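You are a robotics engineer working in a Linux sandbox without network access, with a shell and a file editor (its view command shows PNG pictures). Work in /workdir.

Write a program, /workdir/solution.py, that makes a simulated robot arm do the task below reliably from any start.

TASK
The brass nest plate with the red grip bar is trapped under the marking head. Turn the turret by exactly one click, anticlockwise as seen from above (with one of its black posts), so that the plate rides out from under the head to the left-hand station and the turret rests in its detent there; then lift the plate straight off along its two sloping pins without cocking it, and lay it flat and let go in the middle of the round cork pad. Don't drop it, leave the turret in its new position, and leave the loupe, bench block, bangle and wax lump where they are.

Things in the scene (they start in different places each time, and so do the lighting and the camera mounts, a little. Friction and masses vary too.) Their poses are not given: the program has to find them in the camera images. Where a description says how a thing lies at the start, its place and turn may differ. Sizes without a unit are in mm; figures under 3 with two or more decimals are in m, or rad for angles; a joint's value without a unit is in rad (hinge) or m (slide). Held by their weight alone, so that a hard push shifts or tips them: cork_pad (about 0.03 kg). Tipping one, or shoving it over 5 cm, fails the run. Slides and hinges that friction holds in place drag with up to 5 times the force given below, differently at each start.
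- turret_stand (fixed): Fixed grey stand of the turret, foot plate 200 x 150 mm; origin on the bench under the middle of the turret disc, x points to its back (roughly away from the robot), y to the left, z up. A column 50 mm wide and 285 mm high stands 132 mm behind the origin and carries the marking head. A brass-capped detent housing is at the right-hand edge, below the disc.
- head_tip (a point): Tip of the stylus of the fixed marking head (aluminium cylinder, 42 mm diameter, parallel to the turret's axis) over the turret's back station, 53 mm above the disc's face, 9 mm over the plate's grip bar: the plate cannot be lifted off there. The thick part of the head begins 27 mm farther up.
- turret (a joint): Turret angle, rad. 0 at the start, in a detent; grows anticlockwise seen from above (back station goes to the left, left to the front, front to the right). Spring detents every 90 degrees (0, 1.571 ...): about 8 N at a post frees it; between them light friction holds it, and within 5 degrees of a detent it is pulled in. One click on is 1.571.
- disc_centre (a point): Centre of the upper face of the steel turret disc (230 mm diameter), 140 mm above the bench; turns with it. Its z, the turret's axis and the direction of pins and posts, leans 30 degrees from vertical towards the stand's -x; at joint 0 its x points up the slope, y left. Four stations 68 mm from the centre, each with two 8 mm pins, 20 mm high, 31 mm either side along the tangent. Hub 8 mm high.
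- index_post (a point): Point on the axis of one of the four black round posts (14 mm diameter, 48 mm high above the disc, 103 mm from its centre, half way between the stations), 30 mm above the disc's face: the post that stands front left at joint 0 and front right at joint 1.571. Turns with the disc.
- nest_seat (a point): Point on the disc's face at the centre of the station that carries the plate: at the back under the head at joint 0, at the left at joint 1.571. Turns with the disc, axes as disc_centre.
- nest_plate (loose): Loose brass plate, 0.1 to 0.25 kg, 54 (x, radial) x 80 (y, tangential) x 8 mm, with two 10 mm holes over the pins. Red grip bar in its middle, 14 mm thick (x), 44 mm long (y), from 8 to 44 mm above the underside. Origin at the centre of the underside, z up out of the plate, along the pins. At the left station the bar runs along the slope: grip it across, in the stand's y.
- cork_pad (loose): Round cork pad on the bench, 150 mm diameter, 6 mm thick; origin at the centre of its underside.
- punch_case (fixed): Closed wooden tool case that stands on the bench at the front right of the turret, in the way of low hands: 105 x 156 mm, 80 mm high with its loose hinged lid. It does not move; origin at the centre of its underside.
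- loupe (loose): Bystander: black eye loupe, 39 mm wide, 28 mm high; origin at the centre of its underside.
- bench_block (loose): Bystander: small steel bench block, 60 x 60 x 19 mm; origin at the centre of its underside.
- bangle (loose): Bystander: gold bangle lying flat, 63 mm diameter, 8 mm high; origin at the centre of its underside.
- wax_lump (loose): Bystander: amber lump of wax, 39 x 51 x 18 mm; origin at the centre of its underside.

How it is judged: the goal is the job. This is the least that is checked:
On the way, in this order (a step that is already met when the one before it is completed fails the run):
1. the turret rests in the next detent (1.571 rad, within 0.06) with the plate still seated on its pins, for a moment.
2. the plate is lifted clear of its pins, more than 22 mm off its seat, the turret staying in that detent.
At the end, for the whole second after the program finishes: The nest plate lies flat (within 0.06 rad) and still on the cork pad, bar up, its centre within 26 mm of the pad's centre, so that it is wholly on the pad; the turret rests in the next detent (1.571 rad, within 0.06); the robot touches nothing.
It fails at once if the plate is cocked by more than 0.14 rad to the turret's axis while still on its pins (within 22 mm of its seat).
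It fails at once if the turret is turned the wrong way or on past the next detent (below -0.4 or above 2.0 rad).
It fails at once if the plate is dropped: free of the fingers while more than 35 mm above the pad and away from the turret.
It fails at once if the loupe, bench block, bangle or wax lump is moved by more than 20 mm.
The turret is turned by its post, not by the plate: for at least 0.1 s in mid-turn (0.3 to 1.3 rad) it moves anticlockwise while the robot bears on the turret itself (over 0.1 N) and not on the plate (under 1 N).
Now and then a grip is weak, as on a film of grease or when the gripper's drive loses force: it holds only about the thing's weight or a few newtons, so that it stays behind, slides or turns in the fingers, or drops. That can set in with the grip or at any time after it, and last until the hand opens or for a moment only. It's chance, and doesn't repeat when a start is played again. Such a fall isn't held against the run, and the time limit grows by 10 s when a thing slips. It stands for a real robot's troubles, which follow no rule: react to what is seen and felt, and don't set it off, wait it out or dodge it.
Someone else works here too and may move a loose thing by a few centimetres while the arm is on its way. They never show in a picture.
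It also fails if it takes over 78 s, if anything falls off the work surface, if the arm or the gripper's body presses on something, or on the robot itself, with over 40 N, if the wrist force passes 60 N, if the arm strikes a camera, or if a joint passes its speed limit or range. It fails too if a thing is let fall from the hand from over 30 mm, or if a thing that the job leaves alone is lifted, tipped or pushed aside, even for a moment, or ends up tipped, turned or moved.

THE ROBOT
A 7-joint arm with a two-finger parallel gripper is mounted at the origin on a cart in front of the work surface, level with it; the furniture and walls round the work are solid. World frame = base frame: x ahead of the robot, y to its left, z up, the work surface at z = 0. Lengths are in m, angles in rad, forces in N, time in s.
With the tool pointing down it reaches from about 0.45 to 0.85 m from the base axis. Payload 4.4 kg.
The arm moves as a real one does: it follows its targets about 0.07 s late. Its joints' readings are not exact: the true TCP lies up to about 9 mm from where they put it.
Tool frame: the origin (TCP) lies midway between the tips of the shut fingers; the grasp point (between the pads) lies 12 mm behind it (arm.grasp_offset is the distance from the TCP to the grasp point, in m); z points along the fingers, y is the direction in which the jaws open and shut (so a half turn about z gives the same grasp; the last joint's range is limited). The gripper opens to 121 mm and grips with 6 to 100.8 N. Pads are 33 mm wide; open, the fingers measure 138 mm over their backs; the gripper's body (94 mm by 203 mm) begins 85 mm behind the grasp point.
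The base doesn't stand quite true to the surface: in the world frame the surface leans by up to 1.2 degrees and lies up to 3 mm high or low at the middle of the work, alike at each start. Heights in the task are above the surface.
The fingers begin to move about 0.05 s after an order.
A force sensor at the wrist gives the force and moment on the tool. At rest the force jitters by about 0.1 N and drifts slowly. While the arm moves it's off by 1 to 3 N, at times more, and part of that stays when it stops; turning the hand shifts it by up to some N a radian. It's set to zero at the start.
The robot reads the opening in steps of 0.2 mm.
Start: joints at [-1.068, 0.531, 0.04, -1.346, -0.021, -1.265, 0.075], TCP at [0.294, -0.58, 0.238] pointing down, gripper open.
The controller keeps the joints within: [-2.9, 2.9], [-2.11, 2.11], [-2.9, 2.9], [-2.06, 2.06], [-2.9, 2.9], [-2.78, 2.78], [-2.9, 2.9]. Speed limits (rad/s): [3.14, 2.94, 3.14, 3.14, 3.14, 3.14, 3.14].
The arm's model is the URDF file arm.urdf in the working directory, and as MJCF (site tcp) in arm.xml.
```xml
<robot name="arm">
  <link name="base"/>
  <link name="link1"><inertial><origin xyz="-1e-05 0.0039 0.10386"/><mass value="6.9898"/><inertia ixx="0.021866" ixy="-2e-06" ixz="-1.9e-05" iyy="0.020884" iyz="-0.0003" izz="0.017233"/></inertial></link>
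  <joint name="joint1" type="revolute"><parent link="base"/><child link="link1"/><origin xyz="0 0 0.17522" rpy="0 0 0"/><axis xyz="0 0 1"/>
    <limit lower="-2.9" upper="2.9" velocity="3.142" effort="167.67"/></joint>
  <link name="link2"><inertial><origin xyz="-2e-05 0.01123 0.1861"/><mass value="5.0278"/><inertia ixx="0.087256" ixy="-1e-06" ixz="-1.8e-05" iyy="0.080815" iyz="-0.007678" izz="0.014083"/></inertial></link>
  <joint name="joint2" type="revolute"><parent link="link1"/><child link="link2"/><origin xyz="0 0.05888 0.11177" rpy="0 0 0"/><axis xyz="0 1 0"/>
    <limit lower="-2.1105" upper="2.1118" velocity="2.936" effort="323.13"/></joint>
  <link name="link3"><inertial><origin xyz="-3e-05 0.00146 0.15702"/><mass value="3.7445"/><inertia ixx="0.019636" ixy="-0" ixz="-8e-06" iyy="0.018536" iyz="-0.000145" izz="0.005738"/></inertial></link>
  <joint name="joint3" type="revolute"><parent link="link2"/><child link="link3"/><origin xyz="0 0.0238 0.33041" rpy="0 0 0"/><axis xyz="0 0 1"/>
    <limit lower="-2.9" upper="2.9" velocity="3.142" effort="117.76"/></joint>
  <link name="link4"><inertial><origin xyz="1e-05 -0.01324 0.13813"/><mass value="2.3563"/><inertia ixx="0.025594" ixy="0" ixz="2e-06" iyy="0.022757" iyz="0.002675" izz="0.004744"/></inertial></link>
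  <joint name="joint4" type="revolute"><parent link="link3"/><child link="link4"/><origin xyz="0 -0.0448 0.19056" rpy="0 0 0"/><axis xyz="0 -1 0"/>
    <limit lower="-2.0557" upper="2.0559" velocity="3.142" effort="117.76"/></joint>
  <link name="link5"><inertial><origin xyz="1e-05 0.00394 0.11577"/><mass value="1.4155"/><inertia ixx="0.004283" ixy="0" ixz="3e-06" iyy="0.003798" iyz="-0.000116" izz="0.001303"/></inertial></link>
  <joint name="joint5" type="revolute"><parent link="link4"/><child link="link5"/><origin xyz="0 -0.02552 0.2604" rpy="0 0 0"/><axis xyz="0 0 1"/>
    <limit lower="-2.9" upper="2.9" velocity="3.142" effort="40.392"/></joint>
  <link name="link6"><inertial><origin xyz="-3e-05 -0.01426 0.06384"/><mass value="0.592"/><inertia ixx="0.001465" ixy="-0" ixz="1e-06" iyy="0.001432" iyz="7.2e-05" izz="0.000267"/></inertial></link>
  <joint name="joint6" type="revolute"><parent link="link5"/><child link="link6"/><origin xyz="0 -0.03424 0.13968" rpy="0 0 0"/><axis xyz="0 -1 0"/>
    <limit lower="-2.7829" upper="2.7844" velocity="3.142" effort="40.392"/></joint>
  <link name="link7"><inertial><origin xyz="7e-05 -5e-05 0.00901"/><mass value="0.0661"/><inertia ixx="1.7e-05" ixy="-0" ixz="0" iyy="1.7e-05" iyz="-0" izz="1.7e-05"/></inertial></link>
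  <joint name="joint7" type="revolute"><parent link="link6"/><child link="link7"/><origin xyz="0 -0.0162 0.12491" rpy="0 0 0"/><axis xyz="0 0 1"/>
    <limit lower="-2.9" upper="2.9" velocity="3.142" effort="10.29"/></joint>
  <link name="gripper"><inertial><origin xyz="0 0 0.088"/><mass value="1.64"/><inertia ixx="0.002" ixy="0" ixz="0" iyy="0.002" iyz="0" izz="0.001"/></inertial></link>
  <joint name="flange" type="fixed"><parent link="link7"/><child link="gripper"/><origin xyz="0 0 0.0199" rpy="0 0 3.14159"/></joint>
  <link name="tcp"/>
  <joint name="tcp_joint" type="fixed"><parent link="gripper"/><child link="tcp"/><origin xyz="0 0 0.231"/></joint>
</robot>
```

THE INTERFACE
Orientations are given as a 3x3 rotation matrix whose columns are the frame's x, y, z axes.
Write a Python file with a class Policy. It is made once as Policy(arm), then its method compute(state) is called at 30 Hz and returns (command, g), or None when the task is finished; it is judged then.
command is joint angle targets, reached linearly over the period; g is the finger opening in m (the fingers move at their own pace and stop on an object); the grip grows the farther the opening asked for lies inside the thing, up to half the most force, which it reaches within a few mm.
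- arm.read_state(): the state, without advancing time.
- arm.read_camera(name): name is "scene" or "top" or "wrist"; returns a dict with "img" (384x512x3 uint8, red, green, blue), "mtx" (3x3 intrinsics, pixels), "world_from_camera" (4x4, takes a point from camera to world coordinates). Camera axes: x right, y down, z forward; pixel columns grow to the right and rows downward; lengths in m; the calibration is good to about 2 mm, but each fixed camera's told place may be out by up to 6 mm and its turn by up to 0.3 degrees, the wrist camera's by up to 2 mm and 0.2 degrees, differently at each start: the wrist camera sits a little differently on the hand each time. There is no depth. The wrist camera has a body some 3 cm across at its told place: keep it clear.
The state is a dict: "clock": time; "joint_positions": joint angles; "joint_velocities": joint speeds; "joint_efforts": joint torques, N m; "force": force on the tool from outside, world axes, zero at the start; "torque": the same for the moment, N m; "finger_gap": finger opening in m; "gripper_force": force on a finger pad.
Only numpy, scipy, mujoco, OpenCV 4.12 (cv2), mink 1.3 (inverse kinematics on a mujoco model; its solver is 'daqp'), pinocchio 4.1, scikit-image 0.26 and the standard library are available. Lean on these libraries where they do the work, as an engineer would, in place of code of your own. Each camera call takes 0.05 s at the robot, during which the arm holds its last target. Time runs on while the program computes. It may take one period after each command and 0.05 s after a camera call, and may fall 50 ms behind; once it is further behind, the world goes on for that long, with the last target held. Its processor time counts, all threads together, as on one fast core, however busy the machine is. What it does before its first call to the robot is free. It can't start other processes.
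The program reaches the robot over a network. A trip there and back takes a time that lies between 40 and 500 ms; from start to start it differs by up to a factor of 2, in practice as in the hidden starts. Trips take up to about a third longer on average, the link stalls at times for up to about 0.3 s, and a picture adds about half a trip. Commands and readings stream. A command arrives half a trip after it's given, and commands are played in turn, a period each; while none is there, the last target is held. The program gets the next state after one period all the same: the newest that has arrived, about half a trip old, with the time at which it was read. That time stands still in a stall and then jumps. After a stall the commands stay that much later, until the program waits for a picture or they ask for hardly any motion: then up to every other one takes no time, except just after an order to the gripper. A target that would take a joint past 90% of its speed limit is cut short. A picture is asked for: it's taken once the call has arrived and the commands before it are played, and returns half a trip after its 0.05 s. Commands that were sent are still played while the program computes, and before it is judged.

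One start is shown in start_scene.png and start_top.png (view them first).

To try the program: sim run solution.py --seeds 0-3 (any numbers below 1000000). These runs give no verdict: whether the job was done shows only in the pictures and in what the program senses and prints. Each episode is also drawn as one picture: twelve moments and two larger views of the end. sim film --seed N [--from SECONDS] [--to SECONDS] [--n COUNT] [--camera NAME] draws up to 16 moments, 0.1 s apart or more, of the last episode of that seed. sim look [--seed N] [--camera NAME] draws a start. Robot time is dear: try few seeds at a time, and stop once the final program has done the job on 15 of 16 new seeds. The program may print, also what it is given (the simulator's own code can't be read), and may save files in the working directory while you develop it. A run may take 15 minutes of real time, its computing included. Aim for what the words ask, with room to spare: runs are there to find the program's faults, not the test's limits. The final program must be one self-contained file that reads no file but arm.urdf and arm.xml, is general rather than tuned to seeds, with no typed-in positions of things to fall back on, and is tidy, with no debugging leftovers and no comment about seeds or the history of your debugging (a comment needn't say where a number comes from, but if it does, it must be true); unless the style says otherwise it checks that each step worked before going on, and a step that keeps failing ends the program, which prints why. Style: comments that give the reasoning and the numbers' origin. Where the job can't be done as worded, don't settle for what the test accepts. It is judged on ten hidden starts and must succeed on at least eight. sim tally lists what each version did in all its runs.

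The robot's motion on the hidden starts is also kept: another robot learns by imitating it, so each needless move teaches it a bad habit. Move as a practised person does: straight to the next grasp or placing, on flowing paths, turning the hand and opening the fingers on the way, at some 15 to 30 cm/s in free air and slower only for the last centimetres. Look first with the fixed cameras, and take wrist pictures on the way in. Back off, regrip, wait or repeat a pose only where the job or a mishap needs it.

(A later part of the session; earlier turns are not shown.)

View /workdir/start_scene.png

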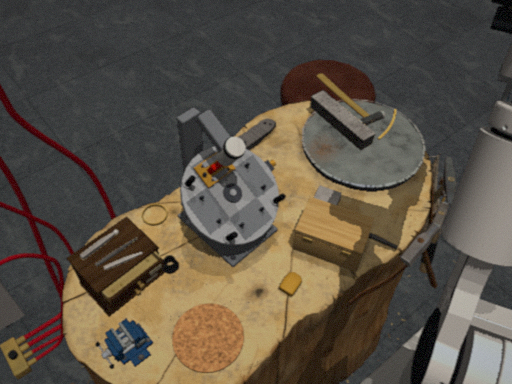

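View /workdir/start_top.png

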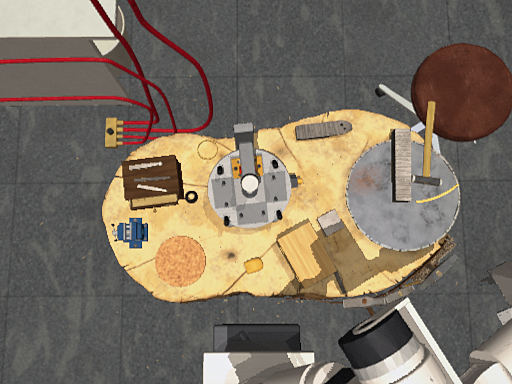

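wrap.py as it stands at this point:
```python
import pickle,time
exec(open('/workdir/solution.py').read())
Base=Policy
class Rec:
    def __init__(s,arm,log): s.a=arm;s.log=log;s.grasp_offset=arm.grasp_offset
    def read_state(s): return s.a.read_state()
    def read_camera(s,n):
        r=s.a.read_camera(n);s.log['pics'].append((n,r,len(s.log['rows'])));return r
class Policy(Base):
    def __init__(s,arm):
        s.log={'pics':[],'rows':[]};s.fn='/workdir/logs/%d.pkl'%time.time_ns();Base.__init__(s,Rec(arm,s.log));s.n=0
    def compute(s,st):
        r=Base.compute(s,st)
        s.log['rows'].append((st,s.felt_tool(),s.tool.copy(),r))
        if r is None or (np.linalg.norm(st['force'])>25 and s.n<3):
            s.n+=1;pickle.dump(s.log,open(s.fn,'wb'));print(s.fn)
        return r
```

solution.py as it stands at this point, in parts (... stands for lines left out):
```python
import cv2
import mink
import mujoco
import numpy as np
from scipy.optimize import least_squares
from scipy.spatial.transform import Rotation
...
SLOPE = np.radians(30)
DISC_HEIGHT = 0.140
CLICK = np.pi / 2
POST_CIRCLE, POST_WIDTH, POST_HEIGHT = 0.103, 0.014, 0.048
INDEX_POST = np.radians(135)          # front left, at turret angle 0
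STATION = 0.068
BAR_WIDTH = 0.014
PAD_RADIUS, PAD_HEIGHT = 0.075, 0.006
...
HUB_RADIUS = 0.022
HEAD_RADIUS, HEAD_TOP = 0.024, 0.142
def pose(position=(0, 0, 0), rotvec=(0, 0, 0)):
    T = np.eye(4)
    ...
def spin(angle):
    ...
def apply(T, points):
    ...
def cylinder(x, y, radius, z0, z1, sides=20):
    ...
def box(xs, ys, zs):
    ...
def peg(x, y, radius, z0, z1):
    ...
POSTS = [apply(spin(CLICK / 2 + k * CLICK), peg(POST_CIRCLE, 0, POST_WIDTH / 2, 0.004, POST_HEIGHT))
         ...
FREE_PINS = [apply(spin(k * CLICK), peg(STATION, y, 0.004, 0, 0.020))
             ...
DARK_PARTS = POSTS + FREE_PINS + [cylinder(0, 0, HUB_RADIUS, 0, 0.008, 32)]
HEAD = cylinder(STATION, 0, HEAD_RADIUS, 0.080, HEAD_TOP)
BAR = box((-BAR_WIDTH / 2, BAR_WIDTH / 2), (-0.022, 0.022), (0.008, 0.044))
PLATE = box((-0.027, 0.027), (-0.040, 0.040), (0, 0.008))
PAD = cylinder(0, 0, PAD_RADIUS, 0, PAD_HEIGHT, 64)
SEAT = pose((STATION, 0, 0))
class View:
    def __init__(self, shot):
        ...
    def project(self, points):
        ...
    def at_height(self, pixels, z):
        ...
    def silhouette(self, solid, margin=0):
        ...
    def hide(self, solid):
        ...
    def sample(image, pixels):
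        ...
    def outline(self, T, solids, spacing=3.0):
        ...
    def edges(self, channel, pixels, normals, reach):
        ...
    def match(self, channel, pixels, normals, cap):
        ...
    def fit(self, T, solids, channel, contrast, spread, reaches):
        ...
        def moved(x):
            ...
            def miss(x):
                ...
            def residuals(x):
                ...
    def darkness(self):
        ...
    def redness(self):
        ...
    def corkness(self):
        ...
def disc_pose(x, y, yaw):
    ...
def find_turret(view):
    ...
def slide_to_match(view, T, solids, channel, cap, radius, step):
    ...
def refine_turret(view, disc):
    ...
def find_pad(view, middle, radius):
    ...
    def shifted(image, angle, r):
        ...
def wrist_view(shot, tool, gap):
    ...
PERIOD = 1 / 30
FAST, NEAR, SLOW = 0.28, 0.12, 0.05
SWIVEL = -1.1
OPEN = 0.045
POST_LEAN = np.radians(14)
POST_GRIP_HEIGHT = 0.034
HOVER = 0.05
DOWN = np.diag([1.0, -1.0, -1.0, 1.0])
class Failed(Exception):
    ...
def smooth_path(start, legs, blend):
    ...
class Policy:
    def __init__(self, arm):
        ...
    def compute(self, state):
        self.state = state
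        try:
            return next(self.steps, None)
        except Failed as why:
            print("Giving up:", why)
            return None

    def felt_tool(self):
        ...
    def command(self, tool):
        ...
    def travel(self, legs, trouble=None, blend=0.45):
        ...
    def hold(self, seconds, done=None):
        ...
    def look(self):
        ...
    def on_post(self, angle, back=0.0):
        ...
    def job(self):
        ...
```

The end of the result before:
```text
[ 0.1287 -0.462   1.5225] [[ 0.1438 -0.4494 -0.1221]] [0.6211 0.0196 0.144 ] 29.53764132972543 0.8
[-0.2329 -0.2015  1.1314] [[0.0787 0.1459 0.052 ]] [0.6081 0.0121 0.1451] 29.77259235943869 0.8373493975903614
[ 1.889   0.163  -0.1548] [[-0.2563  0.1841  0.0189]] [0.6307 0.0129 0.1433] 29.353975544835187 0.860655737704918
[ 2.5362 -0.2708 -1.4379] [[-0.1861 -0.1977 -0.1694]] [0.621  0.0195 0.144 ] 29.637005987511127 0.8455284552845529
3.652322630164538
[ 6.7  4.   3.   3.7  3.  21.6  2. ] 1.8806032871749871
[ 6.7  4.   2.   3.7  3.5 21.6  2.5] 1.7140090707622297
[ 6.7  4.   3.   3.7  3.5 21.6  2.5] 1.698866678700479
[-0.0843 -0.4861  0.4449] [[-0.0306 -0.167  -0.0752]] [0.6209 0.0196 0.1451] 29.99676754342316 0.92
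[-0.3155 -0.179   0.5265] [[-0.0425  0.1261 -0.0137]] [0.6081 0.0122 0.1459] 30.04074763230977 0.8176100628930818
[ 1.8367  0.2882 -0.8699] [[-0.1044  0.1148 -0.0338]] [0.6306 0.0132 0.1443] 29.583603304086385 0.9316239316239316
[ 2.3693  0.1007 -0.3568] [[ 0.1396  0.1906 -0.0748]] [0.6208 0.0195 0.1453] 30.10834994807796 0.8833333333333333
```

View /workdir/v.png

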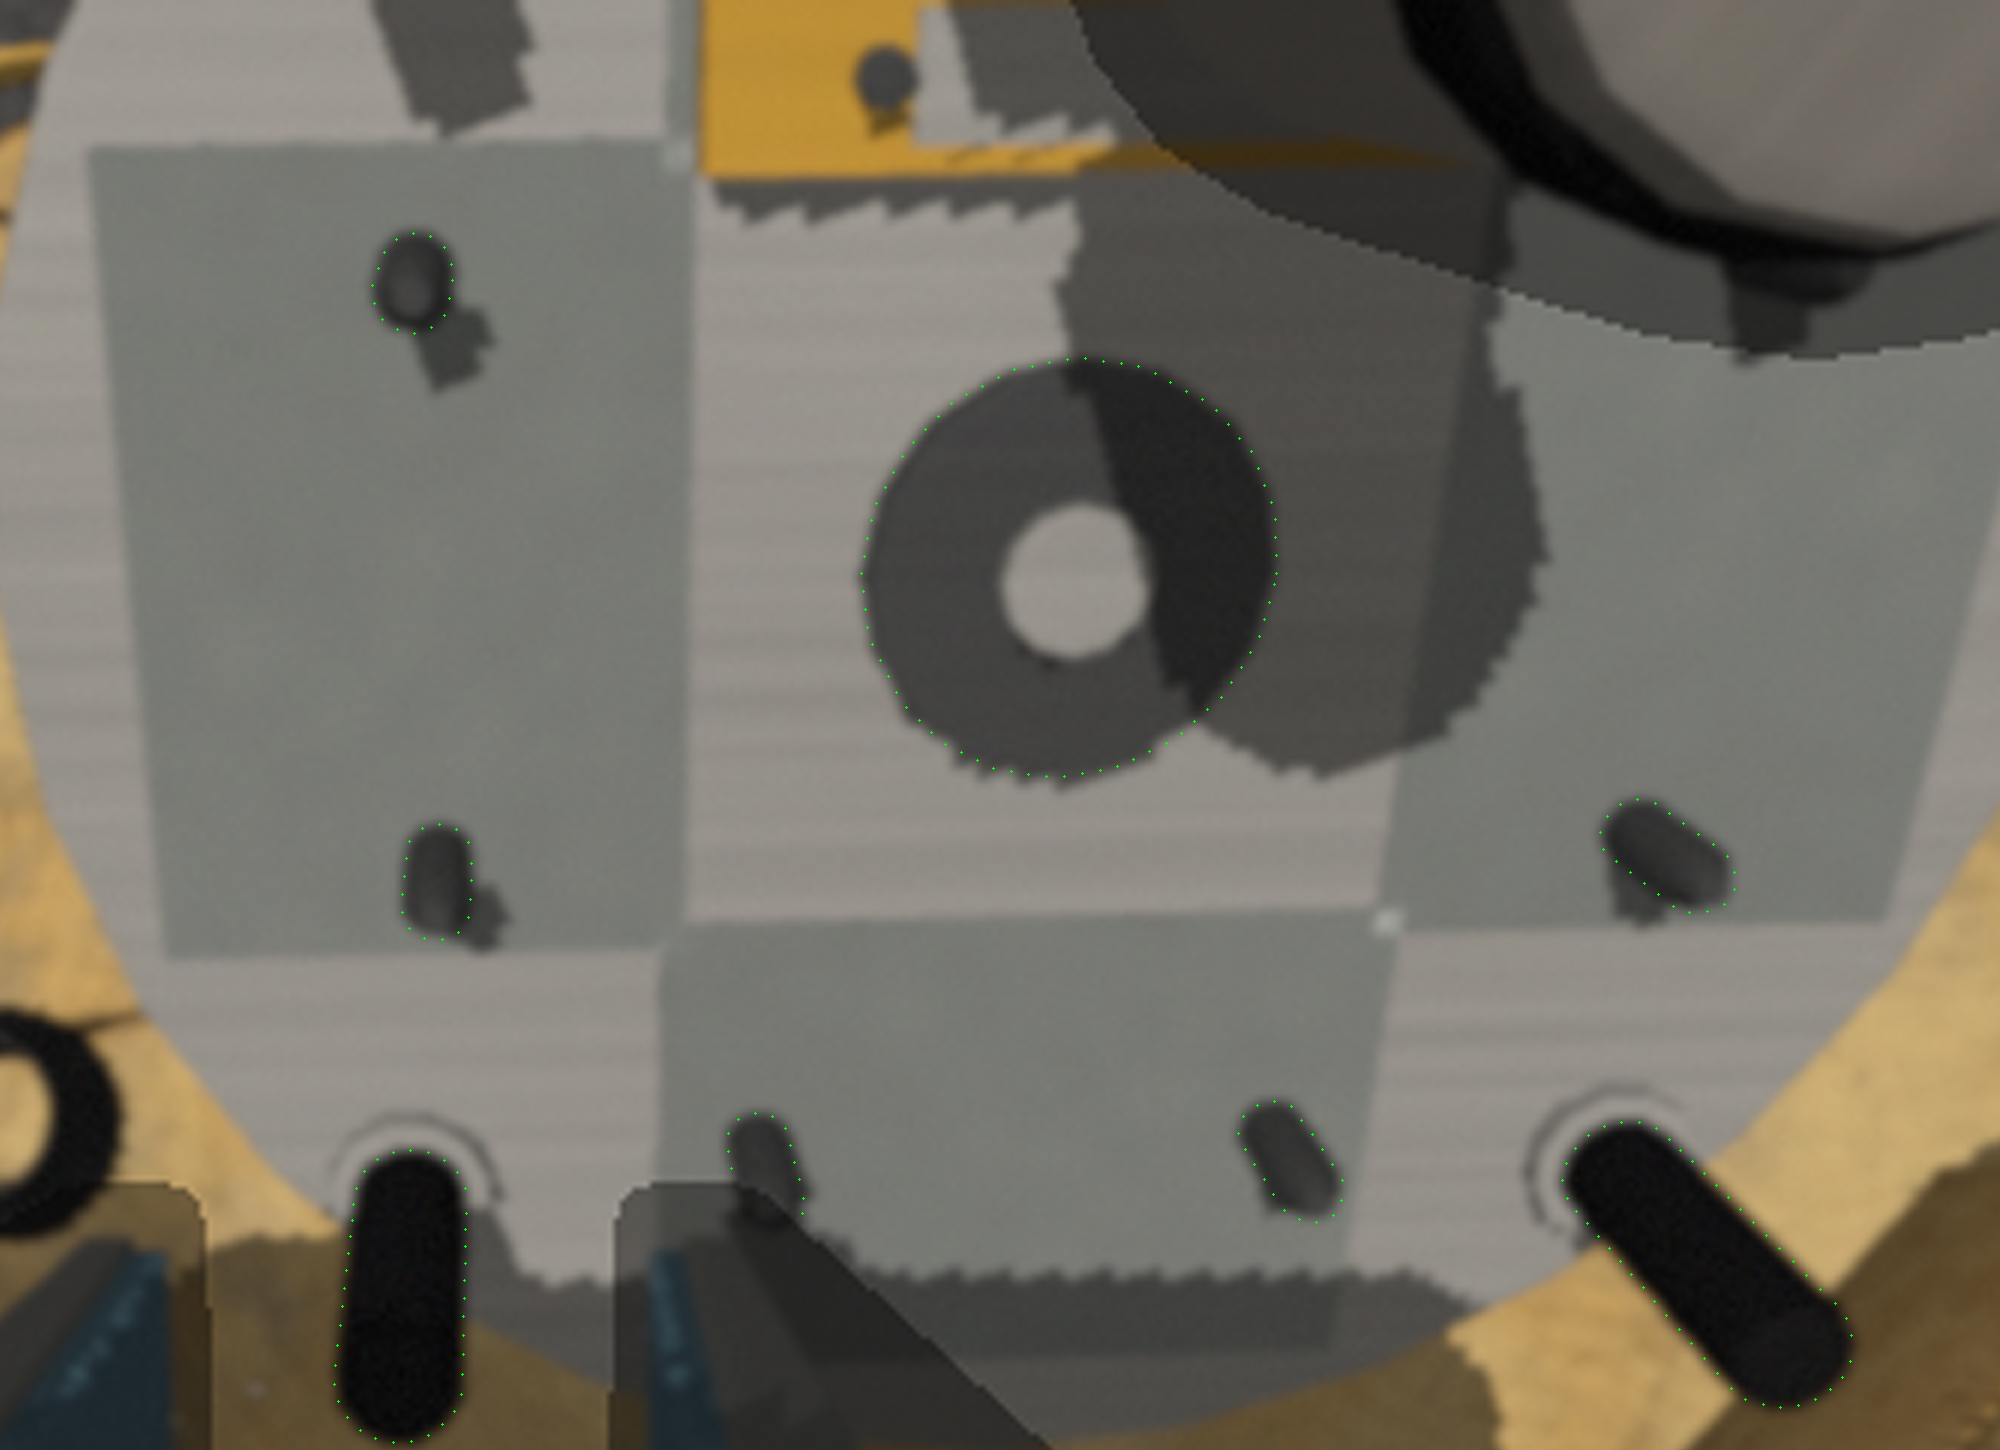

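```bash
cd /workdir; cat > solution.py <<'E'
"""Index the turret one click by its post, lift the nest plate off its pins, lay it on the cork pad.

The top camera finds the turret and the pad to a centimetre or two. Just short of each contact
a wrist picture is fitted with the outlines of the known shapes. That gives the thing's pose in
the frame of the joint readings, so the readings' error drops out of the last few centimetres.
The job is one generator that yields a command per period. Poses are 4x4 matrices, in m and rad.
"""
import cv2
import mink
import mujoco
import numpy as np
from scipy.optimize import least_squares

cv2.setNumThreads(1)            # all threads count against the clock, so more bring nothing

# ---- From the task description ----
PERIOD = 1 / 30
SLOPE = np.radians(30)
CLICK = np.pi / 2
DISC_HEIGHT, DISC_RADIUS = 0.140, 0.115
POST_CIRCLE, POST_WIDTH, POST_HEIGHT = 0.103, 0.014, 0.048
INDEX_POST = np.radians(135)    # bearing on the disc of the post that starts front left
STATION = 0.068
BAR_WIDTH = 0.014
PAD_RADIUS, PAD_HEIGHT = 0.075, 0.006

# ---- Choices of motion ----
FAST, BRISK, NEAR = 0.28, 0.22, 0.12    # m/s: long reach, short hop, last 5 cm
TURN_RATE = 1.0                 # rad/s of the hand
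HOVER = 0.05                    # wrist pictures are taken this far short of a contact
OPEN = 0.045                    # 15 mm spare on either side of post or bar
# The work is so near that the elbow would fold past its limit with the hand leaning back.
# Joint 3 at -1.1 swings the elbow to the left, which by the arm model unfolds it some 0.3 rad.
SWIVEL = -1.1
# On the post an upright hand would touch the marking head, and one leaning the full 30 degrees
# is out of the elbow's range; half way between clears both.
POST_LEAN = np.radians(14)
POST_GRIP_HEIGHT = 0.034        # keeps the fingertips above the 20 mm pins
POST_SQUEEZE = 0.0006           # about 15 N: light, as the post must spin between the pads
BAR_SQUEEZE = 0.006             # the full 50 N, and an empty hand shows plainly in the gap
# The bar is gripped nearly over the centre of mass, so that the plate has no reason to turn in
# the fingers; the 3 mm down the slope are extra room between the hand and the marking head.
BAR_GRIP = (0.0, 0.003, 0.032)
LIFT = 0.062                    # takes the plate over the 48 mm posts
FORCE_LIMIT = 30.0              # N; well over what the job needs, under the 40 and 60 N allowed
TRIES = 4


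class Failed(Exception):
    """The job cannot go on; the message says why."""


# ------------------------------------------------------------------ geometry

def pose(position=(0, 0, 0), rotvec=(0, 0, 0)):
    T = np.eye(4)
    T[:3, :3] = cv2.Rodrigues(np.array(rotvec, float))[0]
    T[:3, 3] = position
    return T


def rotvec_of(T):
    return mink.SO3.from_matrix(T[:3, :3]).log()


def spin(angle):
    return pose(rotvec=(0, 0, angle))


def up(height):
    return pose((0, 0, height))


def apply(T, points):
    return np.asarray(points) @ T[:3, :3].T + T[:3, 3]


def ring(x, y, radius, z, sides=20):
    a = np.linspace(0, 2 * np.pi, sides, endpoint=False)
    return np.c_[x + radius * np.cos(a), y + radius * np.sin(a), np.full(sides, z)]


def peg(x, y, radius, bottom, top, rounding, sides=20):
    """Corner points of an upright cylinder with a rounded top edge."""
    profile = ((0, bottom), (0, top - rounding), (0.3 * rounding, top - 0.3 * rounding), (rounding, top))
    return np.vstack([ring(x, y, radius - inset, z, sides) for inset, z in profile])


def box(xs, ys, zs):
    return np.array([(x, y, z) for x in xs for y in ys for z in zs])


def disc_pose(x, y, yaw):
    return pose((x, y, DISC_HEIGHT), (0, 0, yaw)) @ pose(rotvec=(0, -SLOPE, 0))


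# Convex solids, as corner points in the frame of the disc or the plate. Main sizes are the
# task's; the roundings, the hub's radius and the head's top were measured in pictures, where
# blur also makes the dark parts look 0.3 mm thinner all round than they are.
POSTS = [apply(spin((k + 0.5) * CLICK), peg(POST_CIRCLE, 0, 0.0067, 0.004, POST_HEIGHT, 0.003)) for k in range(4)]
BARE_PINS = [apply(spin(k * CLICK), peg(STATION, y, 0.0037, 0, 0.020, 0.0035))
             for k in (1, 2, 3) for y in (-0.031, 0.031)]
DARK_PARTS = POSTS + BARE_PINS + [peg(0, 0, 0.0216, 0, 0.008, 0.0025, 32)]
HEAD = np.vstack([ring(STATION, 0, 0.023, z) for z in (0.080, 0.100, 0.120, 0.141)])
BAR = np.vstack([box((-0.007, 0.007), (-0.020, 0.020), (0.008, 0.042)),
                 box((-0.005, 0.005), (-0.022, 0.022), (0.008, 0.042)),
                 box((-0.005, 0.005), (-0.020, 0.020), (0.044,))])
PLATE = box((-0.027, 0.027), (-0.040, 0.040), (0, 0.008))
PAD = peg(0, 0, PAD_RADIUS, 0, PAD_HEIGHT, 0, 64)
SEAT = pose((STATION, 0, 0))
DOWN = np.diag([1.0, -1.0, -1.0, 1.0])      # tool along a frame's -z, camera on its +x side
# The gripper's body in the tool frame. The task's 94 mm are taken as centred on the camera's
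# side; on the other side the pictures show a fitting that stands out about 60 mm.
BODY = np.array([(-0.062, -0.1015, -0.25), (0.047, 0.1015, -0.097)])


def body_clearance(tool, disc):
    """Least distance from the gripper's body to the disc's rim, the posts and the head."""
    points = np.vstack([HEAD, ring(0, 0, DISC_RADIUS, 0, 60)] + POSTS)
    local = apply(np.linalg.inv(tool) @ disc, points)
    return np.linalg.norm(local - np.clip(local, *BODY), axis=1).min()


def smooth_path(start, legs, blend):
    """Tool poses, one per period, along straight legs given as (end pose, speed).

    Filtering the constant-speed polyline with a window `blend` seconds long rounds the corners
    and ramps the speed in one go; away from the corners the legs stay exactly straight.
    """
    turn = start.copy()
    turn[:3, 3] = 0
    knots = np.array([np.r_[T[:3, 3], rotvec_of(T @ turn.T)] for T in [start] + [T for T, _ in legs]])
    steps = np.diff(knots, axis=0)
    durations = np.maximum(np.linalg.norm(steps[:, :3], axis=1) / [speed for _, speed in legs],
                           np.linalg.norm(steps[:, 3:], axis=1) / TURN_RATE)
    times = np.r_[0, np.cumsum(durations + 1e-6)]
    window = np.hanning(round(blend / PERIOD) + 2)[1:-1]
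    ticks = np.arange(2 - len(window), np.ceil(times[-1] / PERIOD) + len(window)) * PERIOD
    rows = np.transpose([np.convolve(np.interp(ticks, times, k), window / window.sum(), "valid") for k in knots.T])
    return [pose(row[:3], row[3:]) @ turn for row in rows]


# ------------------------------------------------------------------ vision

class View:
    """One calibrated picture, and the fitting of solids' outlines to its edges.

    A model is a list of (solids, name of the channel in which they outshine their surroundings).
    """

    def __init__(self, shot):
        self.rgb = shot["img"]
        self.K = np.array(shot["mtx"], float)
        self.camera = np.array(shot["world_from_camera"], float)
        self.free = np.ones(self.rgb.shape[:2], np.uint8)     # 0 where something is in the way
        r, g, b = cv2.split(cv2.GaussianBlur(self.rgb.astype(np.float32), (0, 0), 0.8))
        # Scaled so that a clear edge is a step of 1 or more. Cork and brass differ from the wood
        # in hue only, so they use colour ratios, which also hold in the hand's shadow.
        self.channels = {"dark": -np.maximum(np.maximum(r, g), b) / 30,
                         "red": np.maximum(r - 2 * g, 0) / 20,
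                         "blue": (b - r) / 20,
                         "cork": (r - g) / (r + g + 10) / 0.04,
                         "brass": (g - b) / (g + b + 10) / 0.08}

    def project(self, points):
        h = (np.asarray(points) - self.camera[:3, 3]) @ self.camera[:3, :3] @ self.K.T
        return h[..., :2] / h[..., 2:]

    def on_plane(self, pixels, plane):
        """Where the pixels' rays meet the x-y plane of the frame `plane`."""
        rays = np.c_[pixels, np.ones(len(pixels))] @ np.linalg.inv(self.K).T @ self.camera[:3, :3].T
        eye, normal = self.camera[:3, 3], plane[:3, 2]
        return eye + rays * ((plane[:3, 3] - eye) @ normal / (rays @ normal))[:, None]

    def hide(self, solid):
        hull = cv2.convexHull(np.round(self.project(solid)).astype(np.int32))
        cv2.fillConvexPoly(self.free, hull, 0)
        cv2.polylines(self.free, [hull], True, 0, 9)

    @staticmethod
    def sample(image, pixels):
        grid = np.asarray(pixels, np.float32).reshape(len(pixels), -1, 2)
        return cv2.remap(image, grid, None, cv2.INTER_LINEAR).reshape(np.shape(pixels)[:-1])

    def outline(self, T, solids):
        """Unhidden points 3 pixels apart on the solids' silhouettes, with outward image normals."""
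        points, normals = [], []
        for solid in solids:
            uv = self.project(apply(T, solid))
            hull = cv2.convexHull(uv.astype(np.float32), returnPoints=False)[:, 0]
            hull = np.r_[hull, hull[0]]
            sides = np.diff(uv[hull], axis=0)
            along = np.r_[0, np.cumsum(np.linalg.norm(sides, axis=1))]
            s = np.arange(0.5, min(along[-1], 2000), 3.0)
            k = np.searchsorted(along, s) - 1
            length = np.diff(along)[k, None]
            share = (s - along[k])[:, None] / length
            points.append(solid[hull[k]] * (1 - share) + solid[hull[k + 1]] * share)
            normals.append(sides[k][:, ::-1] * (1, -1) / length)
        points, normals = np.vstack(points), np.vstack(normals)
        seen = self.sample(self.free, self.project(apply(T, points))) > 0
        return points[seen], normals[seen]

    def edges(self, channel, pixels, normals, reach):
        """Sub-pixel offset and size of the steepest fall within `reach` along each normal."""
        steps = np.arange(-reach - 1, reach + 1.1, 0.5)
        profile = self.sample(self.channels[channel], pixels[:, None] + steps[:, None] * normals[:, None])
        fall = profile[:, :-4] - profile[:, 4:]
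        best = fall[:, 1:-1].argmax(1) + 1
        before, peak, after = (fall[np.arange(len(best)), best + k] for k in (-1, 0, 1))
        vertex = 0.25 * (after - before) / np.maximum(2 * peak - before - after, 1e-6)
        return steps[2 + best] + np.clip(vertex, -0.5, 0.5), peak

    def score(self, T, model, shifts=np.zeros((1, 3))):
        """For each world shift of T, a count of outline points within 3 pixels of a fitting edge."""
        total = np.zeros(len(shifts))
        for solids, channel in model:
            points, normals = self.outline(T, solids)
            if len(points):
                pixels = self.project(apply(T, points) + shifts[:, None])
                inner, outer = (self.sample(self.channels[channel], pixels + d * normals) for d in (-3, 3))
                total += (np.clip((inner - outer) / 1.5, -1, 1) * self.sample(self.free, pixels)).sum(1)
        return total

    def fit(self, T, model, spread, reaches=(6, 3, 2)):
        """Pull the outlines on to the edges; gives the pose and the share of points that agree.

        `spread` is how far T may be wrong, along and about its own axes. It holds the
        directions that one picture cannot tell.
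        """
        def moved(x):
            return T @ pose(*np.reshape(x * spread, (2, 3)))

        x, agree = np.zeros(6), 0.0
        for reach in reaches:
            rows = []
            for solids, channel in model:
                points, normals = self.outline(moved(x), solids)
                if len(points) < 8:
                    return T, 0.0
                pixels = self.project(apply(moved(x), points))
                offset, fall = self.edges(channel, pixels, normals, reach)
                rows.append((points, normals, pixels + offset[:, None] * normals, np.clip(fall, 0, 1)))
            points, normals, found, weight = map(np.concatenate, zip(*rows))

            def miss(x):
                return ((self.project(apply(moved(x), points)) - found) * normals).sum(1)

            def residuals(x):       # far misses, such as the edges of shadows, count for little
                r = miss(x)
                return np.r_[weight * r / (1 + (4 * r / reach) ** 2) ** 0.35, x]

            x = least_squares(residuals, x, method="lm", max_nfev=40, ftol=1e-3).x
            good = (np.abs(miss(x)) < 1.5) & (weight > 0.5)
            agree = min(part.mean() for part in np.split(good, np.cumsum([len(row[0]) for row in rows])[:-1]))
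        return moved(x), agree

    def best_fit(self, guesses, model, spread):
        """Fit the most promising of many guesses and keep the one that agrees best."""
        ranked = sorted(guesses, key=lambda T: -self.score(T, model)[0])
        return max((self.fit(T, model, spread, (9, 6, 3, 2)) for T in ranked[:4]), key=lambda fit: fit[1])


TURRET_MODEL = [(DARK_PARTS, "dark")]
PLATE_MODEL = [([BAR], "red"), ([PLATE], "brass")]
PAD_MODEL = [([PAD], "cork")]
LOOSELY = (0.01, 0.01, 0.01, 0.15, 0.15, 0.15)      # spread for a plate that may lie anyhow
AGREED = 0.6        # true fits agree at about 0.8 or more; shadows and blur spoil the rest


def find_turret(view):
    """Disc pose from a fixed camera: the four small black blobs that match the posts."""
    value = view.rgb.max(2)
    around = cv2.morphologyEx(value, cv2.MORPH_CLOSE, np.ones((11, 11), np.uint8))
    middles = np.array([(post.min(0) + post.max(0)) / 2 for post in POSTS])
    front = apply(disc_pose(0, 0, 0), middles[1:3].mean(0))

    def posts_at(place):
        return view.project(apply(disc_pose(*place), middles))

    for darker in (0.45, 0.55, 0.35):       # further thresholds for glare or deep shadow
        _, _, stats, blobs = cv2.connectedComponentsWithStats((value < darker * around).astype(np.uint8))
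        blobs = blobs[(stats[:, cv2.CC_STAT_AREA] >= 15) & (stats[:, cv2.CC_STAT_AREA] < 200)]
        # Each pair of blobs as far apart as the two front posts predicts where the rear two are.
        spots = view.on_plane(blobs, up(front[2]))
        spans = spots[:, None] - spots
        pairs = np.abs(np.linalg.norm(spans, axis=2) - POST_CIRCLE * np.sqrt(2)) < 0.012
        matches = []
        for i, j in np.argwhere(pairs & (spans[..., 1] > np.abs(spans[..., 0]))):
            yaw = np.arctan2(-spans[i, j, 0], spans[i, j, 1])
            x, y, _ = (spots[i] + spots[j]) / 2 - apply(spin(yaw), front)
            gaps = np.linalg.norm(posts_at((x, y, yaw))[:, None] - blobs, axis=2)
            if gaps.min(1).max() < 4:
                matches.append((gaps.min(1).sum(), (x, y, yaw), blobs[gaps.argmin(1)]))
        if matches:
            _, place, seen = min(matches, key=lambda match: match[0])
            return disc_pose(*least_squares(lambda p: (posts_at(p) - seen).ravel(), place).x)
    return None


def fit_turret(view, disc, search):
    """Refine the disc's pose from a guess that may be up to `search` off sideways."""
    grid = np.arange(-search, search + 0.001, 0.002)
    shifts = box(grid, grid, (0,))
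    disc = pose(shifts[view.score(disc, TURRET_MODEL, shifts).argmax()]) @ disc
    return view.fit(disc, TURRET_MODEL, (0.01, 0.01, 0.01, 0.01, 0.01, 0.02), (8, 5, 3, 2))


def find_pad(view, middle, search):
    """Pad pose within `search` of `middle`, and the share of a whole rim that shows there.

    The picture is laid flat on the bench and searched for a circle of the pad's size that is
    redder inside than out. Very large steps are the dark wooden things, not cork.
    """
    cell, border = 0.003, 30
    grid = np.arange(-round(search / cell) - border, round(search / cell) + border + 1) * cell
    plane = np.stack(np.broadcast_arrays(middle[0] + grid[:, None], middle[1] + grid, middle[2]), -1)
    pixels = view.project(plane + (0, 0, PAD_HEIGHT))
    cork, free = view.sample(view.channels["cork"], pixels), view.sample(view.free, pixels)

    def window(angle, radius):
        corner = (border + round(radius / cell * c) for c in (np.cos(angle), np.sin(angle)))
        return tuple(slice(k, k + len(grid) - 2 * border) for k in corner)

    votes = []
    for angle in np.linspace(0, 2 * np.pi, 48, endpoint=False):
        inner, outer = window(angle, PAD_RADIUS - 0.005), window(angle, PAD_RADIUS + 0.005)
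        step = cork[inner] - cork[outer]
        votes.append(np.clip(step / 1.5, -1, 1) * (step < 5.5) * free[inner] * free[outer])
    rim = np.mean(votes, axis=0)
    i, j = np.unravel_index(rim.argmax(), rim.shape)
    return pose(plane[i + border, j + border]), rim[i, j]


def find_fallen_plate(view, floors):
    """Best fit of a plate at rest on one of the planes `floors`, tried at each red patch."""
    _, _, stats, patches = cv2.connectedComponentsWithStats(((view.channels["red"] > 1) * view.free).astype(np.uint8))
    # The bar has brass all round it; the red cables and the stool have not.
    brass = cv2.blur(((view.channels["brass"] > 5) & (view.channels["red"] < 1)).astype(np.float32), (61, 61))
    patches = [p for p, area in zip(patches[1:], stats[1:, cv2.CC_STAT_AREA])
               if 150 < area < 5000 and brass[int(p[1]), int(p[0])] > 0.08]
    # It can rest on its base, or on an edge of the base and the top of the bar: by their sizes
    # that tips it 61 degrees on to a side or 63 degrees on to an end.
    rests = [(np.eye(4), np.pi), (pose(rotvec=(0, 1.06, 0)), 2 * np.pi), (pose(rotvec=(1.11, 0, 0)), 2 * np.pi)]
    bar_middle = np.array((0, 0, 0.028))
    guesses = []
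    for patch in sorted(patches, key=lambda p: -brass[int(p[1]), int(p[0])])[:2]:
        for floor in floors:
            for rest, turns in rests:
                height = apply(rest, bar_middle)[2] - apply(rest, PLATE)[:, 2].min()
                spot = apply(np.linalg.inv(floor), view.on_plane([patch], floor @ up(height))[0])
                guesses += [floor @ pose(spot, (0, 0, yaw)) @ rest @ pose(-bar_middle)
                            for yaw in np.arange(0, turns, np.pi / 12)]
    return view.best_fit(guesses, PLATE_MODEL, LOOSELY) if guesses else (None, 0.0)


def fit_held_plate(view, expected, grasp_point):
    """Pose of the plate in the fingers, and whether it still sits as it was gripped."""
    plate, agree = view.fit(expected, PLATE_MODEL, (0.001, 0.002, 0.002, 0.005, 0.005, 0.01))
    if agree > 0.75:
        return plate, True
    # Between flat pads it can only have slid in their plane or turned about the jaws' axis, its x.
    guesses = [expected @ pose(grasp_point, (pitch, 0, 0)) @ pose(np.subtract((0, along, -sag), grasp_point))
               for pitch in np.arange(-0.6, 0.61, 0.1) for sag in np.arange(0, 0.021, 0.005)
               for along in (-0.008, -0.004, 0, 0.004, 0.008)]
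    plate, agree = view.best_fit(guesses, PLATE_MODEL, (0.001, 0.004, 0.004, 0.1, 0.005, 0.01))
    return (plate if agree > AGREED else expected), False


# ------------------------------------------------------------------ the job

class Policy:
    def __init__(self, arm):
        self.arm = arm
        model = mujoco.MjModel.from_xml_path("arm.xml")
        model.jnt_range[:] *= 0.98          # room for the servo's overshoot
        self.ik = mink.Configuration(model)
        self.scratch = mink.Configuration(model)
        self.limits = [mink.ConfigurationLimit(model)]
        self.tcp_task = mink.FrameTask("tcp", "site", position_cost=1.0, orientation_cost=0.3, lm_damping=0.01)
        # Weak enough never to pull the tool off its path: it only settles the spare freedom.
        self.swivel_task = mink.PostureTask(model, cost=[0, 0, 0.003, 0, 0, 0, 0])
        self.opening = OPEN
        self.ticks = 0
        self.camera_slip = None             # sideways error of the wrist camera's told place
        self.steps = self.job()

    def compute(self, state):
        self.state = state
        try:
            return next(self.steps, None)
        except Failed as why:
            print("Giving up:", why)
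            return None

    # ---- moving

    def tool_at(self, joints):
        self.scratch.update(joints)
        return self.scratch.get_transform_frame_to_world("tcp", "site").as_matrix()

    def felt_tool(self):
        return self.tool_at(self.state["joint_positions"])

    def solve(self, configuration, tool, rounds):
        self.tcp_task.set_target(mink.SE3.from_matrix(tool))
        for _ in range(rounds):
            step = mink.solve_ik(configuration, [self.tcp_task, self.swivel_task], 1.0, "daqp", 1e-8, limits=self.limits)
            configuration.integrate_inplace(step, 1.0)
        return configuration.q.copy()

    def reachable(self, tool):
        self.scratch.update(self.ik.q)
        return np.abs(self.tool_at(self.solve(self.scratch, tool, 15)) - tool).max() < 0.001

    def command(self, tool):
        self.tool = tool
        self.ticks += 1
        swung = 0.5 - 0.5 * np.cos(np.pi * min(self.ticks * PERIOD / 2.4, 1))    # during the first reach
        self.swivel_task.set_target(self.start_joints + swung * (SWIVEL - self.start_joints))
        joints = self.solve(self.ik, tool, 3)
        if np.linalg.norm(self.tool_at(joints)[:3, 3] - tool[:3, 3]) > 0.01:
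            raise Failed("the path leaves the arm's reach")
        return joints, self.opening

    def travel(self, legs, trouble=None, blend=0.4):
        """Follow the legs. Stops and gives False on `trouble()` or on bumping into something."""
        limit = max(FORCE_LIMIT, np.linalg.norm(self.state["force"]) + 5)    # lets it back out of a bump
        for tool in smooth_path(self.tool, legs, blend):
            if np.linalg.norm(self.state["force"]) > limit:
                yield self.command(self.felt_tool())        # staying where it really is takes the load off
                return False
            if trouble and trouble():
                return False
            yield self.command(tool)
        return True

    def go(self, legs, where, blend=0.4):
        """Travel through what should be free air."""
        if not (yield from self.travel(legs, blend=blend)):
            raise Failed("bumped into something on the way to " + where)

    def hold(self, seconds, until=None):
        for _ in range(round(seconds / PERIOD)):
            if until and until():
                return True
            yield self.command(self.tool)
        return False

    def grip(self, width, squeeze, force):
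        """Shut on a thing of that width; True once it is felt between the pads with that force."""
        self.opening = width - squeeze
        return (yield from self.hold(1.5, lambda: self.state["gripper_force"] > force
                                     and abs(self.state["finger_gap"] - width) < 0.002))

    def let_go(self):
        self.opening = OPEN
        if not (yield from self.hold(2.0, lambda: self.state["finger_gap"] > BAR_WIDTH + 0.002)):
            raise Failed("the fingers do not open")

    # ---- looking

    def look(self):
        """A wrist picture with the hand and the marking head masked out."""
        yield from self.hold(0.1)           # the arm runs 0.07 s behind its targets
        view = View(self.arm.read_camera("wrist"))
        self.state = self.arm.read_state()
        view.tool = view.camera @ self.tool_from_camera
        gap = self.state["finger_gap"]
        if self.camera_slip is None:
            self.camera_slip = self.measure_camera_slip(view, gap)
        view.camera[:3, 3] -= view.tool[:3, 1] * self.camera_slip
        # The hand as it shows in the pictures: its body fills the rows from about 257 down, and
        # the fingers thicken from 8 mm at the tip to about 22 mm at the root.
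        view.free[253:] = 0
        for side in (-1, 1):
            inner, tip, root = side * (gap / 2 + np.array([0, 0.008, 0.022]))
            view.hide(apply(view.tool, np.vstack([box((-0.017, 0.017), (inner, tip), (0,)),
                                                  box((-0.019, 0.019), (inner, root), (-0.09,))])))
        head = apply(self.disc, HEAD)
        if apply(np.linalg.inv(view.camera), head)[:, 2].min() > 0.03:      # in front of the lens
            view.hide(head)
        return view

    @staticmethod
    def measure_camera_slip(view, gap):
        """The camera may sit 2 mm off but the pins allow 1 mm, so the blue pads' tips set it right."""
        tips = box(np.linspace(-0.004, 0.010, 10), (-gap / 2, gap / 2), (0,))
        inward = np.c_[-np.sign(tips[:, 1]), np.zeros(len(tips))]
        offset, _ = view.edges("blue", view.project(apply(view.tool, tips)), inward, 8)
        left, right = np.median(offset.reshape(-1, 2), axis=0)
        depth = apply(np.linalg.inv(view.camera), view.tool[:3, 3])[2]
        return (left - right) / 2 * depth / view.K[0, 0]

    def spot_pad(self, view):
        """Update the pad's pose, as it may have been moved; False if it does not show."""
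        pad, rim = find_pad(view, self.pad[:3, 3], 0.07)
        pad, agree = view.fit(pad, PAD_MODEL, (0.01, 0.01, 0.005, 0.001, 0.001, 0.001))
        if rim < 0.15 or agree < AGREED:
            return False
        self.pad = pose(pad[:3, 3])
        return True

    # ---- the steps

    def job(self):
        self.survey()
        view = yield from self.index_turret()
        plate = self.seated_plate(view)
        for _ in range(TRIES):
            if plate is None:
                plate = yield from self.search_plate()
            grasp = yield from self.pick(plate)
            plate = None
            if grasp is None or not (yield from self.carry(grasp)) or not (yield from self.lay_down(grasp)):
                print("Lost the grip on the plate.")
                yield from self.let_go()
                continue
            plate = yield from self.leave_plate()
            if plate is not None and self.well_laid(plate):
                print("Done: the plate lies %.0f mm from the pad's centre." % (1000 * self.off_centre(plate)))
                return
            print("The plate does not lie as it should.")
        raise Failed("the plate is not on the pad after %d tries" % TRIES)

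    def survey(self):
        """Find the turret and the pad from above before moving."""
        self.start_joints = np.array(self.state["joint_positions"])
        self.ik.update(self.start_joints)
        self.tool = self.felt_tool()
        # Read at rest, so that each later picture tells just where the tool was when it was taken.
        self.tool_from_camera = np.linalg.inv(self.arm.read_camera("wrist")["world_from_camera"]) @ self.tool
        self.disc = self.pad = None
        for name in ("top", "scene", "top"):
            view = View(self.arm.read_camera(name))
            if self.disc is None:
                self.disc = find_turret(view)
            if self.disc is not None:
                self.pad, rim = find_pad(view, self.disc[:3, 3] * (1, 1, 0), 0.42)
                if rim > AGREED:
                    return
        raise Failed("the fixed cameras do not show the " + ("turret" if self.disc is None else "cork pad"))

    def on_post(self, angle, short=0.0):
        """Tool pose on the index post at that turret angle, or `short` of it.

        The jaws stay along the stand's y for the whole turn: the leaning post then always lies
        flat against both pads, and a path error merely slides it along them.
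        """
        bearing = INDEX_POST + angle
        place = (POST_CIRCLE * np.cos(bearing), POST_CIRCLE * np.sin(bearing), POST_GRIP_HEIGHT)
        return self.disc @ pose(place, (0, SLOPE - POST_LEAN, 0)) @ DOWN @ up(self.arm.grasp_offset - short)

    def bar_grasp(self, half_turns=0, pitch=0.0):
        """Tool pose in the plate's frame, jaws across the bar."""
        return (spin(np.pi * half_turns) @ pose(BAR_GRIP) @ spin(-CLICK) @ pose(rotvec=(0, pitch, 0))
                @ DOWN @ up(self.arm.grasp_offset))

    def over_left_station(self):
        return self.disc @ spin(CLICK) @ SEAT @ up(HOVER) @ self.bar_grasp()

    def index_turret(self):
        """Turn the turret one click; gives the picture, from over the left station, that proves it."""
        hover = self.on_post(0, HOVER)
        # Come in sideways across the front of the disc, already leaning back: a sweep about the
        # base would carry the gripper's body into the marking head.
        beside = up(0.025) @ hover @ pose((-0.012, 0.24, 0))
        yield from self.go([(beside, FAST), (hover, FAST)], "the post", blend=0.7)
        for _ in range(TRIES):
            # The top camera's and the joint readings' errors add up to some 24 mm at worst.
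            disc, agree = fit_turret((yield from self.look()), self.disc, 0.024)
            if agree > AGREED:
                break
        else:
            raise Failed("the wrist camera does not find the turret")
        self.pad = pose(disc[:3, 3] - self.disc[:3, 3]) @ self.pad      # both had about the same error
        self.disc, angle, lead_in = disc, 0.0, []
        for _ in range(TRIES):
            turned = yield from self.turn_post(angle, lead_in)
            yield from self.let_go()
            legs = [(pose(self.disc[:3, 2] * 0.055) @ self.tool, 0.18)]
            yield from self.go(legs + [(self.over_left_station(), BRISK)] * turned, "the plate")
            view = yield from self.look()
            angle = self.turret_angle(view)
            if abs(angle - CLICK) < 0.035:      # well inside the 5 degrees in which the detent pulls
                return view
            print("The turret stands at %.2f rad; taking the post again." % angle)
            lead_in = [(self.on_post(angle, HOVER), BRISK)]
        raise Failed("the turret will not go into its next detent")

    def turn_post(self, angle, lead_in):
        """Take the post at that turret angle and lead it round to the detent; False if it got away."""
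        if not (yield from self.travel(lead_in + [(self.on_post(angle), NEAR)], blend=0.35)):
            return False
        if not (yield from self.grip(POST_WIDTH, POST_SQUEEZE, 1.0)):
            return False
        arc = [(self.on_post(a), 0.10) for a in np.linspace(angle, CLICK, 19)[1:]]
        # A weak grip shows as the post prising the fingers apart.
        return (yield from self.travel(arc, lambda: self.state["finger_gap"] > POST_WIDTH + 0.005, blend=0.5))

    def turret_angle(self, view):
        """The turret's angle. The posts repeat every click, so the red bar tells the clicks apart."""
        model = TURRET_MODEL + [([apply(SEAT, BAR)], "red")]
        spread = (0.003, 0.003, 0.003, 0.003, 0.003, 0.03)
        self.turned, agree = view.fit(self.disc @ spin(CLICK), model, spread, (8, 5, 3, 2))
        if agree < AGREED:
            guess = max((self.disc @ spin(a) for a in np.arange(-0.2, 1.9, 0.025)), key=lambda T: view.score(T, model)[0])
            self.turned, agree = view.fit(guess, TURRET_MODEL, spread, (8, 5, 3, 2))
        if agree < AGREED:
            raise Failed("the turret's angle cannot be made out")
        return rotvec_of(np.linalg.inv(self.disc) @ self.turned)[2]

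    def seated_plate(self, view):
        """The plate's pose if it is on its pins at the left station, where it has 1 mm of play."""
        plate, agree = view.fit(self.turned @ SEAT, PLATE_MODEL, (0.002, 0.002, 0.0003, 0.001, 0.001, 0.02))
        return plate if agree > AGREED else None

    def search_plate(self):
        """Find the plate after a mishap: from where the hand is, else from over the pad or the disc."""
        yield from self.hold(0.3)           # lets a fall come to its end
        over_pad = self.pad @ pose((0, 0, 0.22), (0, 0, np.arctan2(self.pad[1, 3], self.pad[0, 3]))) @ DOWN
        tilted_back = over_pad @ pose(rotvec=(0, -0.4, 0))
        here = self.tool
        if self.tool[2, 3] < 0.14 or self.near_seat(self.tool, HOVER - 0.015):
            here = self.tool @ up(-HOVER)   # too close to see it whole
        for vantage in (here, over_pad, tilted_back, self.over_left_station() @ up(-0.04)):
            if vantage is not self.tool:
                yield from self.go([(vantage, BRISK)], "a view of the plate")
            view = yield from self.look()
            plate = self.seated_plate(view)
            if plate is not None:
                return plate
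            plate, agree = find_fallen_plate(view, (self.pad @ up(PAD_HEIGHT / 2), self.disc @ up(0.005)))
            if agree > AGREED:
                return plate
        raise Failed("the plate is nowhere to be seen")

    def near_seat(self, tool, within):
        return np.linalg.norm((self.turned @ SEAT @ self.bar_grasp() - tool)[:3, 3]) < within

    def choose_grasp(self, plate):
        """The grasp across the bar that is in reach, clear of the turret and turns the hand least."""
        if abs(plate[2, 0]) > 0.65:
            raise Failed("the plate lies on its side, where no finger fits under the bar")
        grasps = [(pitch, self.bar_grasp(half, pitch)) for half in (0, 1) for pitch in (0, -0.3, 0.3, -0.6, 0.6)]
        grasps.sort(key=lambda g: 4 * abs(g[0]) + np.linalg.norm(rotvec_of(self.tool.T @ plate @ g[1])))
        for _, grasp in grasps:
            tool = plate @ grasp
            if (tool[2, 2] < -0.75 and body_clearance(tool, self.disc) > 0.005
                    and self.reachable(tool) and self.reachable(tool @ up(-HOVER))):
                return grasp
        raise Failed("the plate lies where the hand cannot get at its bar")

    def pick(self, plate):
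        """Grip the bar; gives the tool's pose in the plate's frame, or None without a firm grip."""
        grasp, legs = self.bar_grasp(), []
        if not self.near_seat(plate @ grasp, 0.005):
            # A fallen plate was seen from afar, so it gets a close look on the way in.
            hover = plate @ self.choose_grasp(plate) @ up(-HOVER)
            high = up(max(self.tool[2, 3] - hover[2, 3], 0) * 0.8) @ hover
            yield from self.go([(high, BRISK), (hover, BRISK)], "the plate")
            plate, agree = (yield from self.look()).fit(plate, PLATE_MODEL, (0.01, 0.01, 0.004, 0.05, 0.05, 0.1), (12, 6, 3, 2))
            if agree < AGREED:
                return None
            grasp = self.choose_grasp(plate)
        hover = plate @ grasp @ up(-HOVER)
        if np.linalg.norm((hover - self.tool)[:3, 3]) > 0.01:
            legs = [(hover, BRISK)]
        if not (yield from self.travel(legs + [(plate @ grasp, NEAR)], blend=0.35)):
            return None
        return grasp if (yield from self.grip(BAR_WIDTH, BAR_SQUEEZE, 25.0)) else None

    def plate_lost(self):
        return self.state["finger_gap"] < BAR_WIDTH - 0.003

    def lay_pose(self, grasp):
        """Tool pose that lays the plate flat mid-pad, turning the hand no more than the turret's nearness asks."""
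        plate = self.tool @ np.linalg.inv(grasp)
        yaw = np.arctan2(plate[1, 0], plate[0, 0])
        for turn in sorted(np.arange(-10, 11) * 0.2, key=abs):
            tool = self.pad @ pose((0, 0, PAD_HEIGHT), (0, 0, yaw + turn)) @ grasp
            if body_clearance(tool, self.disc) > 0.015 and self.reachable(tool) and self.reachable(up(HOVER) @ tool):
                return tool
        raise Failed("there is no way to bring the plate flat on to the pad")

    def carry(self, grasp):
        """Draw the plate off along its own axis and bring it over the pad; False if it is lost."""
        hover = up(HOVER) @ self.lay_pose(grasp)
        # Start from where the grip has really put the hand, so as not to bear sideways on the pins.
        gripped = self.tool.copy()
        gripped[:3, 3] = self.felt_tool()[:3, 3]
        axis = (gripped @ np.linalg.inv(grasp))[:3, 2]
        lifted = pose(axis * LIFT) @ gripped
        legs = [(pose(axis * 0.026) @ gripped, 0.06), (lifted, 0.16)]       # slowly while on the 20 mm pins
        if lifted[2, 3] > DISC_HEIGHT:
            # Keep the height until clear of the turret: posts out to 120 mm, 48 mm of plate, some spare.
            line = np.linspace(lifted[:3, 3], hover[:3, 3], 21)
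            clear = np.linalg.norm(line[:, :2] - self.disc[:2, 3], axis=1) > 0.185
            outside = hover.copy()
            outside[:2, 3], outside[2, 3] = line[clear.argmax() if clear.any() else -1, :2], lifted[2, 3] - 0.02
            legs.append((outside, BRISK))
        return (yield from self.travel(legs + [(hover, BRISK)], self.plate_lost))

    def lay_down(self, grasp):
        """Look at the pad and at the plate in the hand, then lower until it touches; False if it is lost."""
        for _ in range(TRIES):
            view = yield from self.look()
            if self.plate_lost():
                return False
            plate, as_gripped = fit_held_plate(view, view.tool @ np.linalg.inv(grasp), BAR_GRIP)
            view.hide(apply(plate, np.vstack([PLATE, BAR])))
            if self.spot_pad(view):
                break
            yield from self.go([(up(0.03) @ self.tool, NEAR)], "a wider view of the pad")
        else:
            raise Failed("the cork pad is not where it was")
        held = np.linalg.inv(plate) @ view.tool
        target = self.lay_pose(grasp)
        # Level a plate that has turned in the fingers, as far as the arm reaches.
        normal = (target @ np.linalg.inv(held))[:3, 2]
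        for share in (1.0, 0.67, 0.33, 0.0):
            tool = pose(rotvec=share * np.cross(normal, (0, 0, 1))) @ target
            corners = apply(tool @ np.linalg.inv(held), PLATE)
            tool[:3, 3] += self.pad[:3, 3] + (0, 0, PAD_HEIGHT) - np.r_[corners[:, :2].mean(0), corners[:, 2].min()]
            if self.reachable(tool) and body_clearance(tool, self.disc) > 0.01:
                break
        self.laid = tool @ np.linalg.inv(held)
        unloaded = self.state["force"][2]
        margin = 0.006 if as_gripped else 0.014         # covers the error of the heights seen
        yield from self.travel([(up(margin) @ tool, NEAR)],
                               lambda: self.plate_lost() or self.state["force"][2] > unloaded + 6)
        # Downwards the arm is stiff, about 15 N/mm as measured, and the readings come late. So the
        # target may never lead the last reading by over 1.8 mm, which bounds the force in a stall too.
        for _ in range(round(5 / PERIOD)):
            if self.plate_lost():
                return False
            if self.state["force"][2] > unloaded + 3.5:
                return True
            height = self.felt_tool()[2, 3]
            if height < tool[2, 3] - 0.015:
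                break
            sink = np.clip(self.tool[2, 3] - (height - 0.0018), 0, 0.015 * PERIOD)
            yield self.command(up(-sink) @ self.tool)
        if self.state["force"][2] < unloaded + 0.5 and self.felt_tool()[2, 3] > tool[2, 3] - 0.01:
            raise Failed("the plate does not touch down")
        return True         # it has met the pad, but slides in a weak grip instead of pushing back

    def leave_plate(self):
        """Let go, draw the hand back and see how the plate lies; None if it is not where it was put."""
        yield from self.let_go()
        yield from self.go([(self.tool @ up(-0.06), 0.18)], "a view of the plate")
        view = yield from self.look()
        flat = pose(self.laid[:3, 3], (0, 0, np.arctan2(self.laid[1, 0], self.laid[0, 0])))
        flat[2, 3] = self.pad[2, 3] + PAD_HEIGHT
        plate, agree = view.fit(flat, PLATE_MODEL, (0.01, 0.01, 0.003, 0.02, 0.02, 0.05), (12, 6, 3, 2))
        if agree < AGREED:
            return None
        view.hide(apply(plate, np.vstack([PLATE, BAR])))
        self.spot_pad(view)
        return plate

    def off_centre(self, plate):
        return np.linalg.norm((plate - self.pad)[:2, 3])

    def well_laid(self, plate):
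        """Wholly on the pad, which 26 mm would allow, it can only be lying flat."""
        return self.off_centre(plate) < 0.016 and plate[2, 2] > np.cos(0.15)
E
cat > wrap.py <<'E'
import pickle,time
exec(open('/workdir/solution.py').read())
np.set_printoptions(precision=1,suppress=True,linewidth=150)
Base=Policy
_fit=View.fit
def fit(self,T,model,spread,reaches=(6,3,2)):
    R,a=_fit(self,T,model,spread,reaches);E=np.linalg.inv(T)@R
    if VERB: print('  fit',[m[1] for m in model],'%.2f'%a,E[:3,3]*1e3,np.degrees(rotvec_of(E)))
    return R,a
View.fit=fit;VERB=True
class Rec:
    def __init__(s,arm,log): s.a=arm;s.log=log;s.grasp_offset=arm.grasp_offset
    def read_state(s): return s.a.read_state()
    def read_camera(s,n):
        r=s.a.read_camera(n);s.log['pics'].append((n,r,len(s.log['rows'])));return r
class Logged(Base):
    def __init__(s,arm):
        s.log={'pics':[],'rows':[]};s.fn='/workdir/logs/%d.pkl'%time.time_ns();Base.__init__(s,Rec(arm,s.log));s.n=0
    def compute(s,st):
        r=Base.compute(s,st)
        s.log['rows'].append((st,s.felt_tool(),s.tool.copy(),r))
        if r is None or (np.linalg.norm(st['force'])>25 and s.n<1):
            s.log['disc'],s.log['pad']=s.disc,s.pad
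            s.n+=1;pickle.dump(s.log,open(s.fn,'wb'));print(s.fn)
        return r
    def lay_down(s,g):
        r=yield from Base.lay_down(s,g)
        if r: print('  touch err %.1f'%(1e3*((s.felt_tool()@np.linalg.inv(g))[2,3]-s.laid[2,3])))
        return r
    def grip(s,*a):
        r=yield from Base.grip(s,*a);print('  grip',r,s.state['gripper_force'],s.state['force']@s.tool[:3,:3],(s.tool-s.felt_tool())[:3,3]@s.tool[:3,:3]*1e3);return r
Policy=Logged
E
cat > w2.py <<'E'
exec(open('/workdir/wrap.py').read())
class Policy(Logged):
    def index_turret(s):
        v=yield from Logged.index_turret(s)
        s.seated_plate(v);yield from s.hold(.5);print('  again');v=yield from s.look();s.turret_angle(v);return v
E
sim run w2.py --seeds 0-3
```

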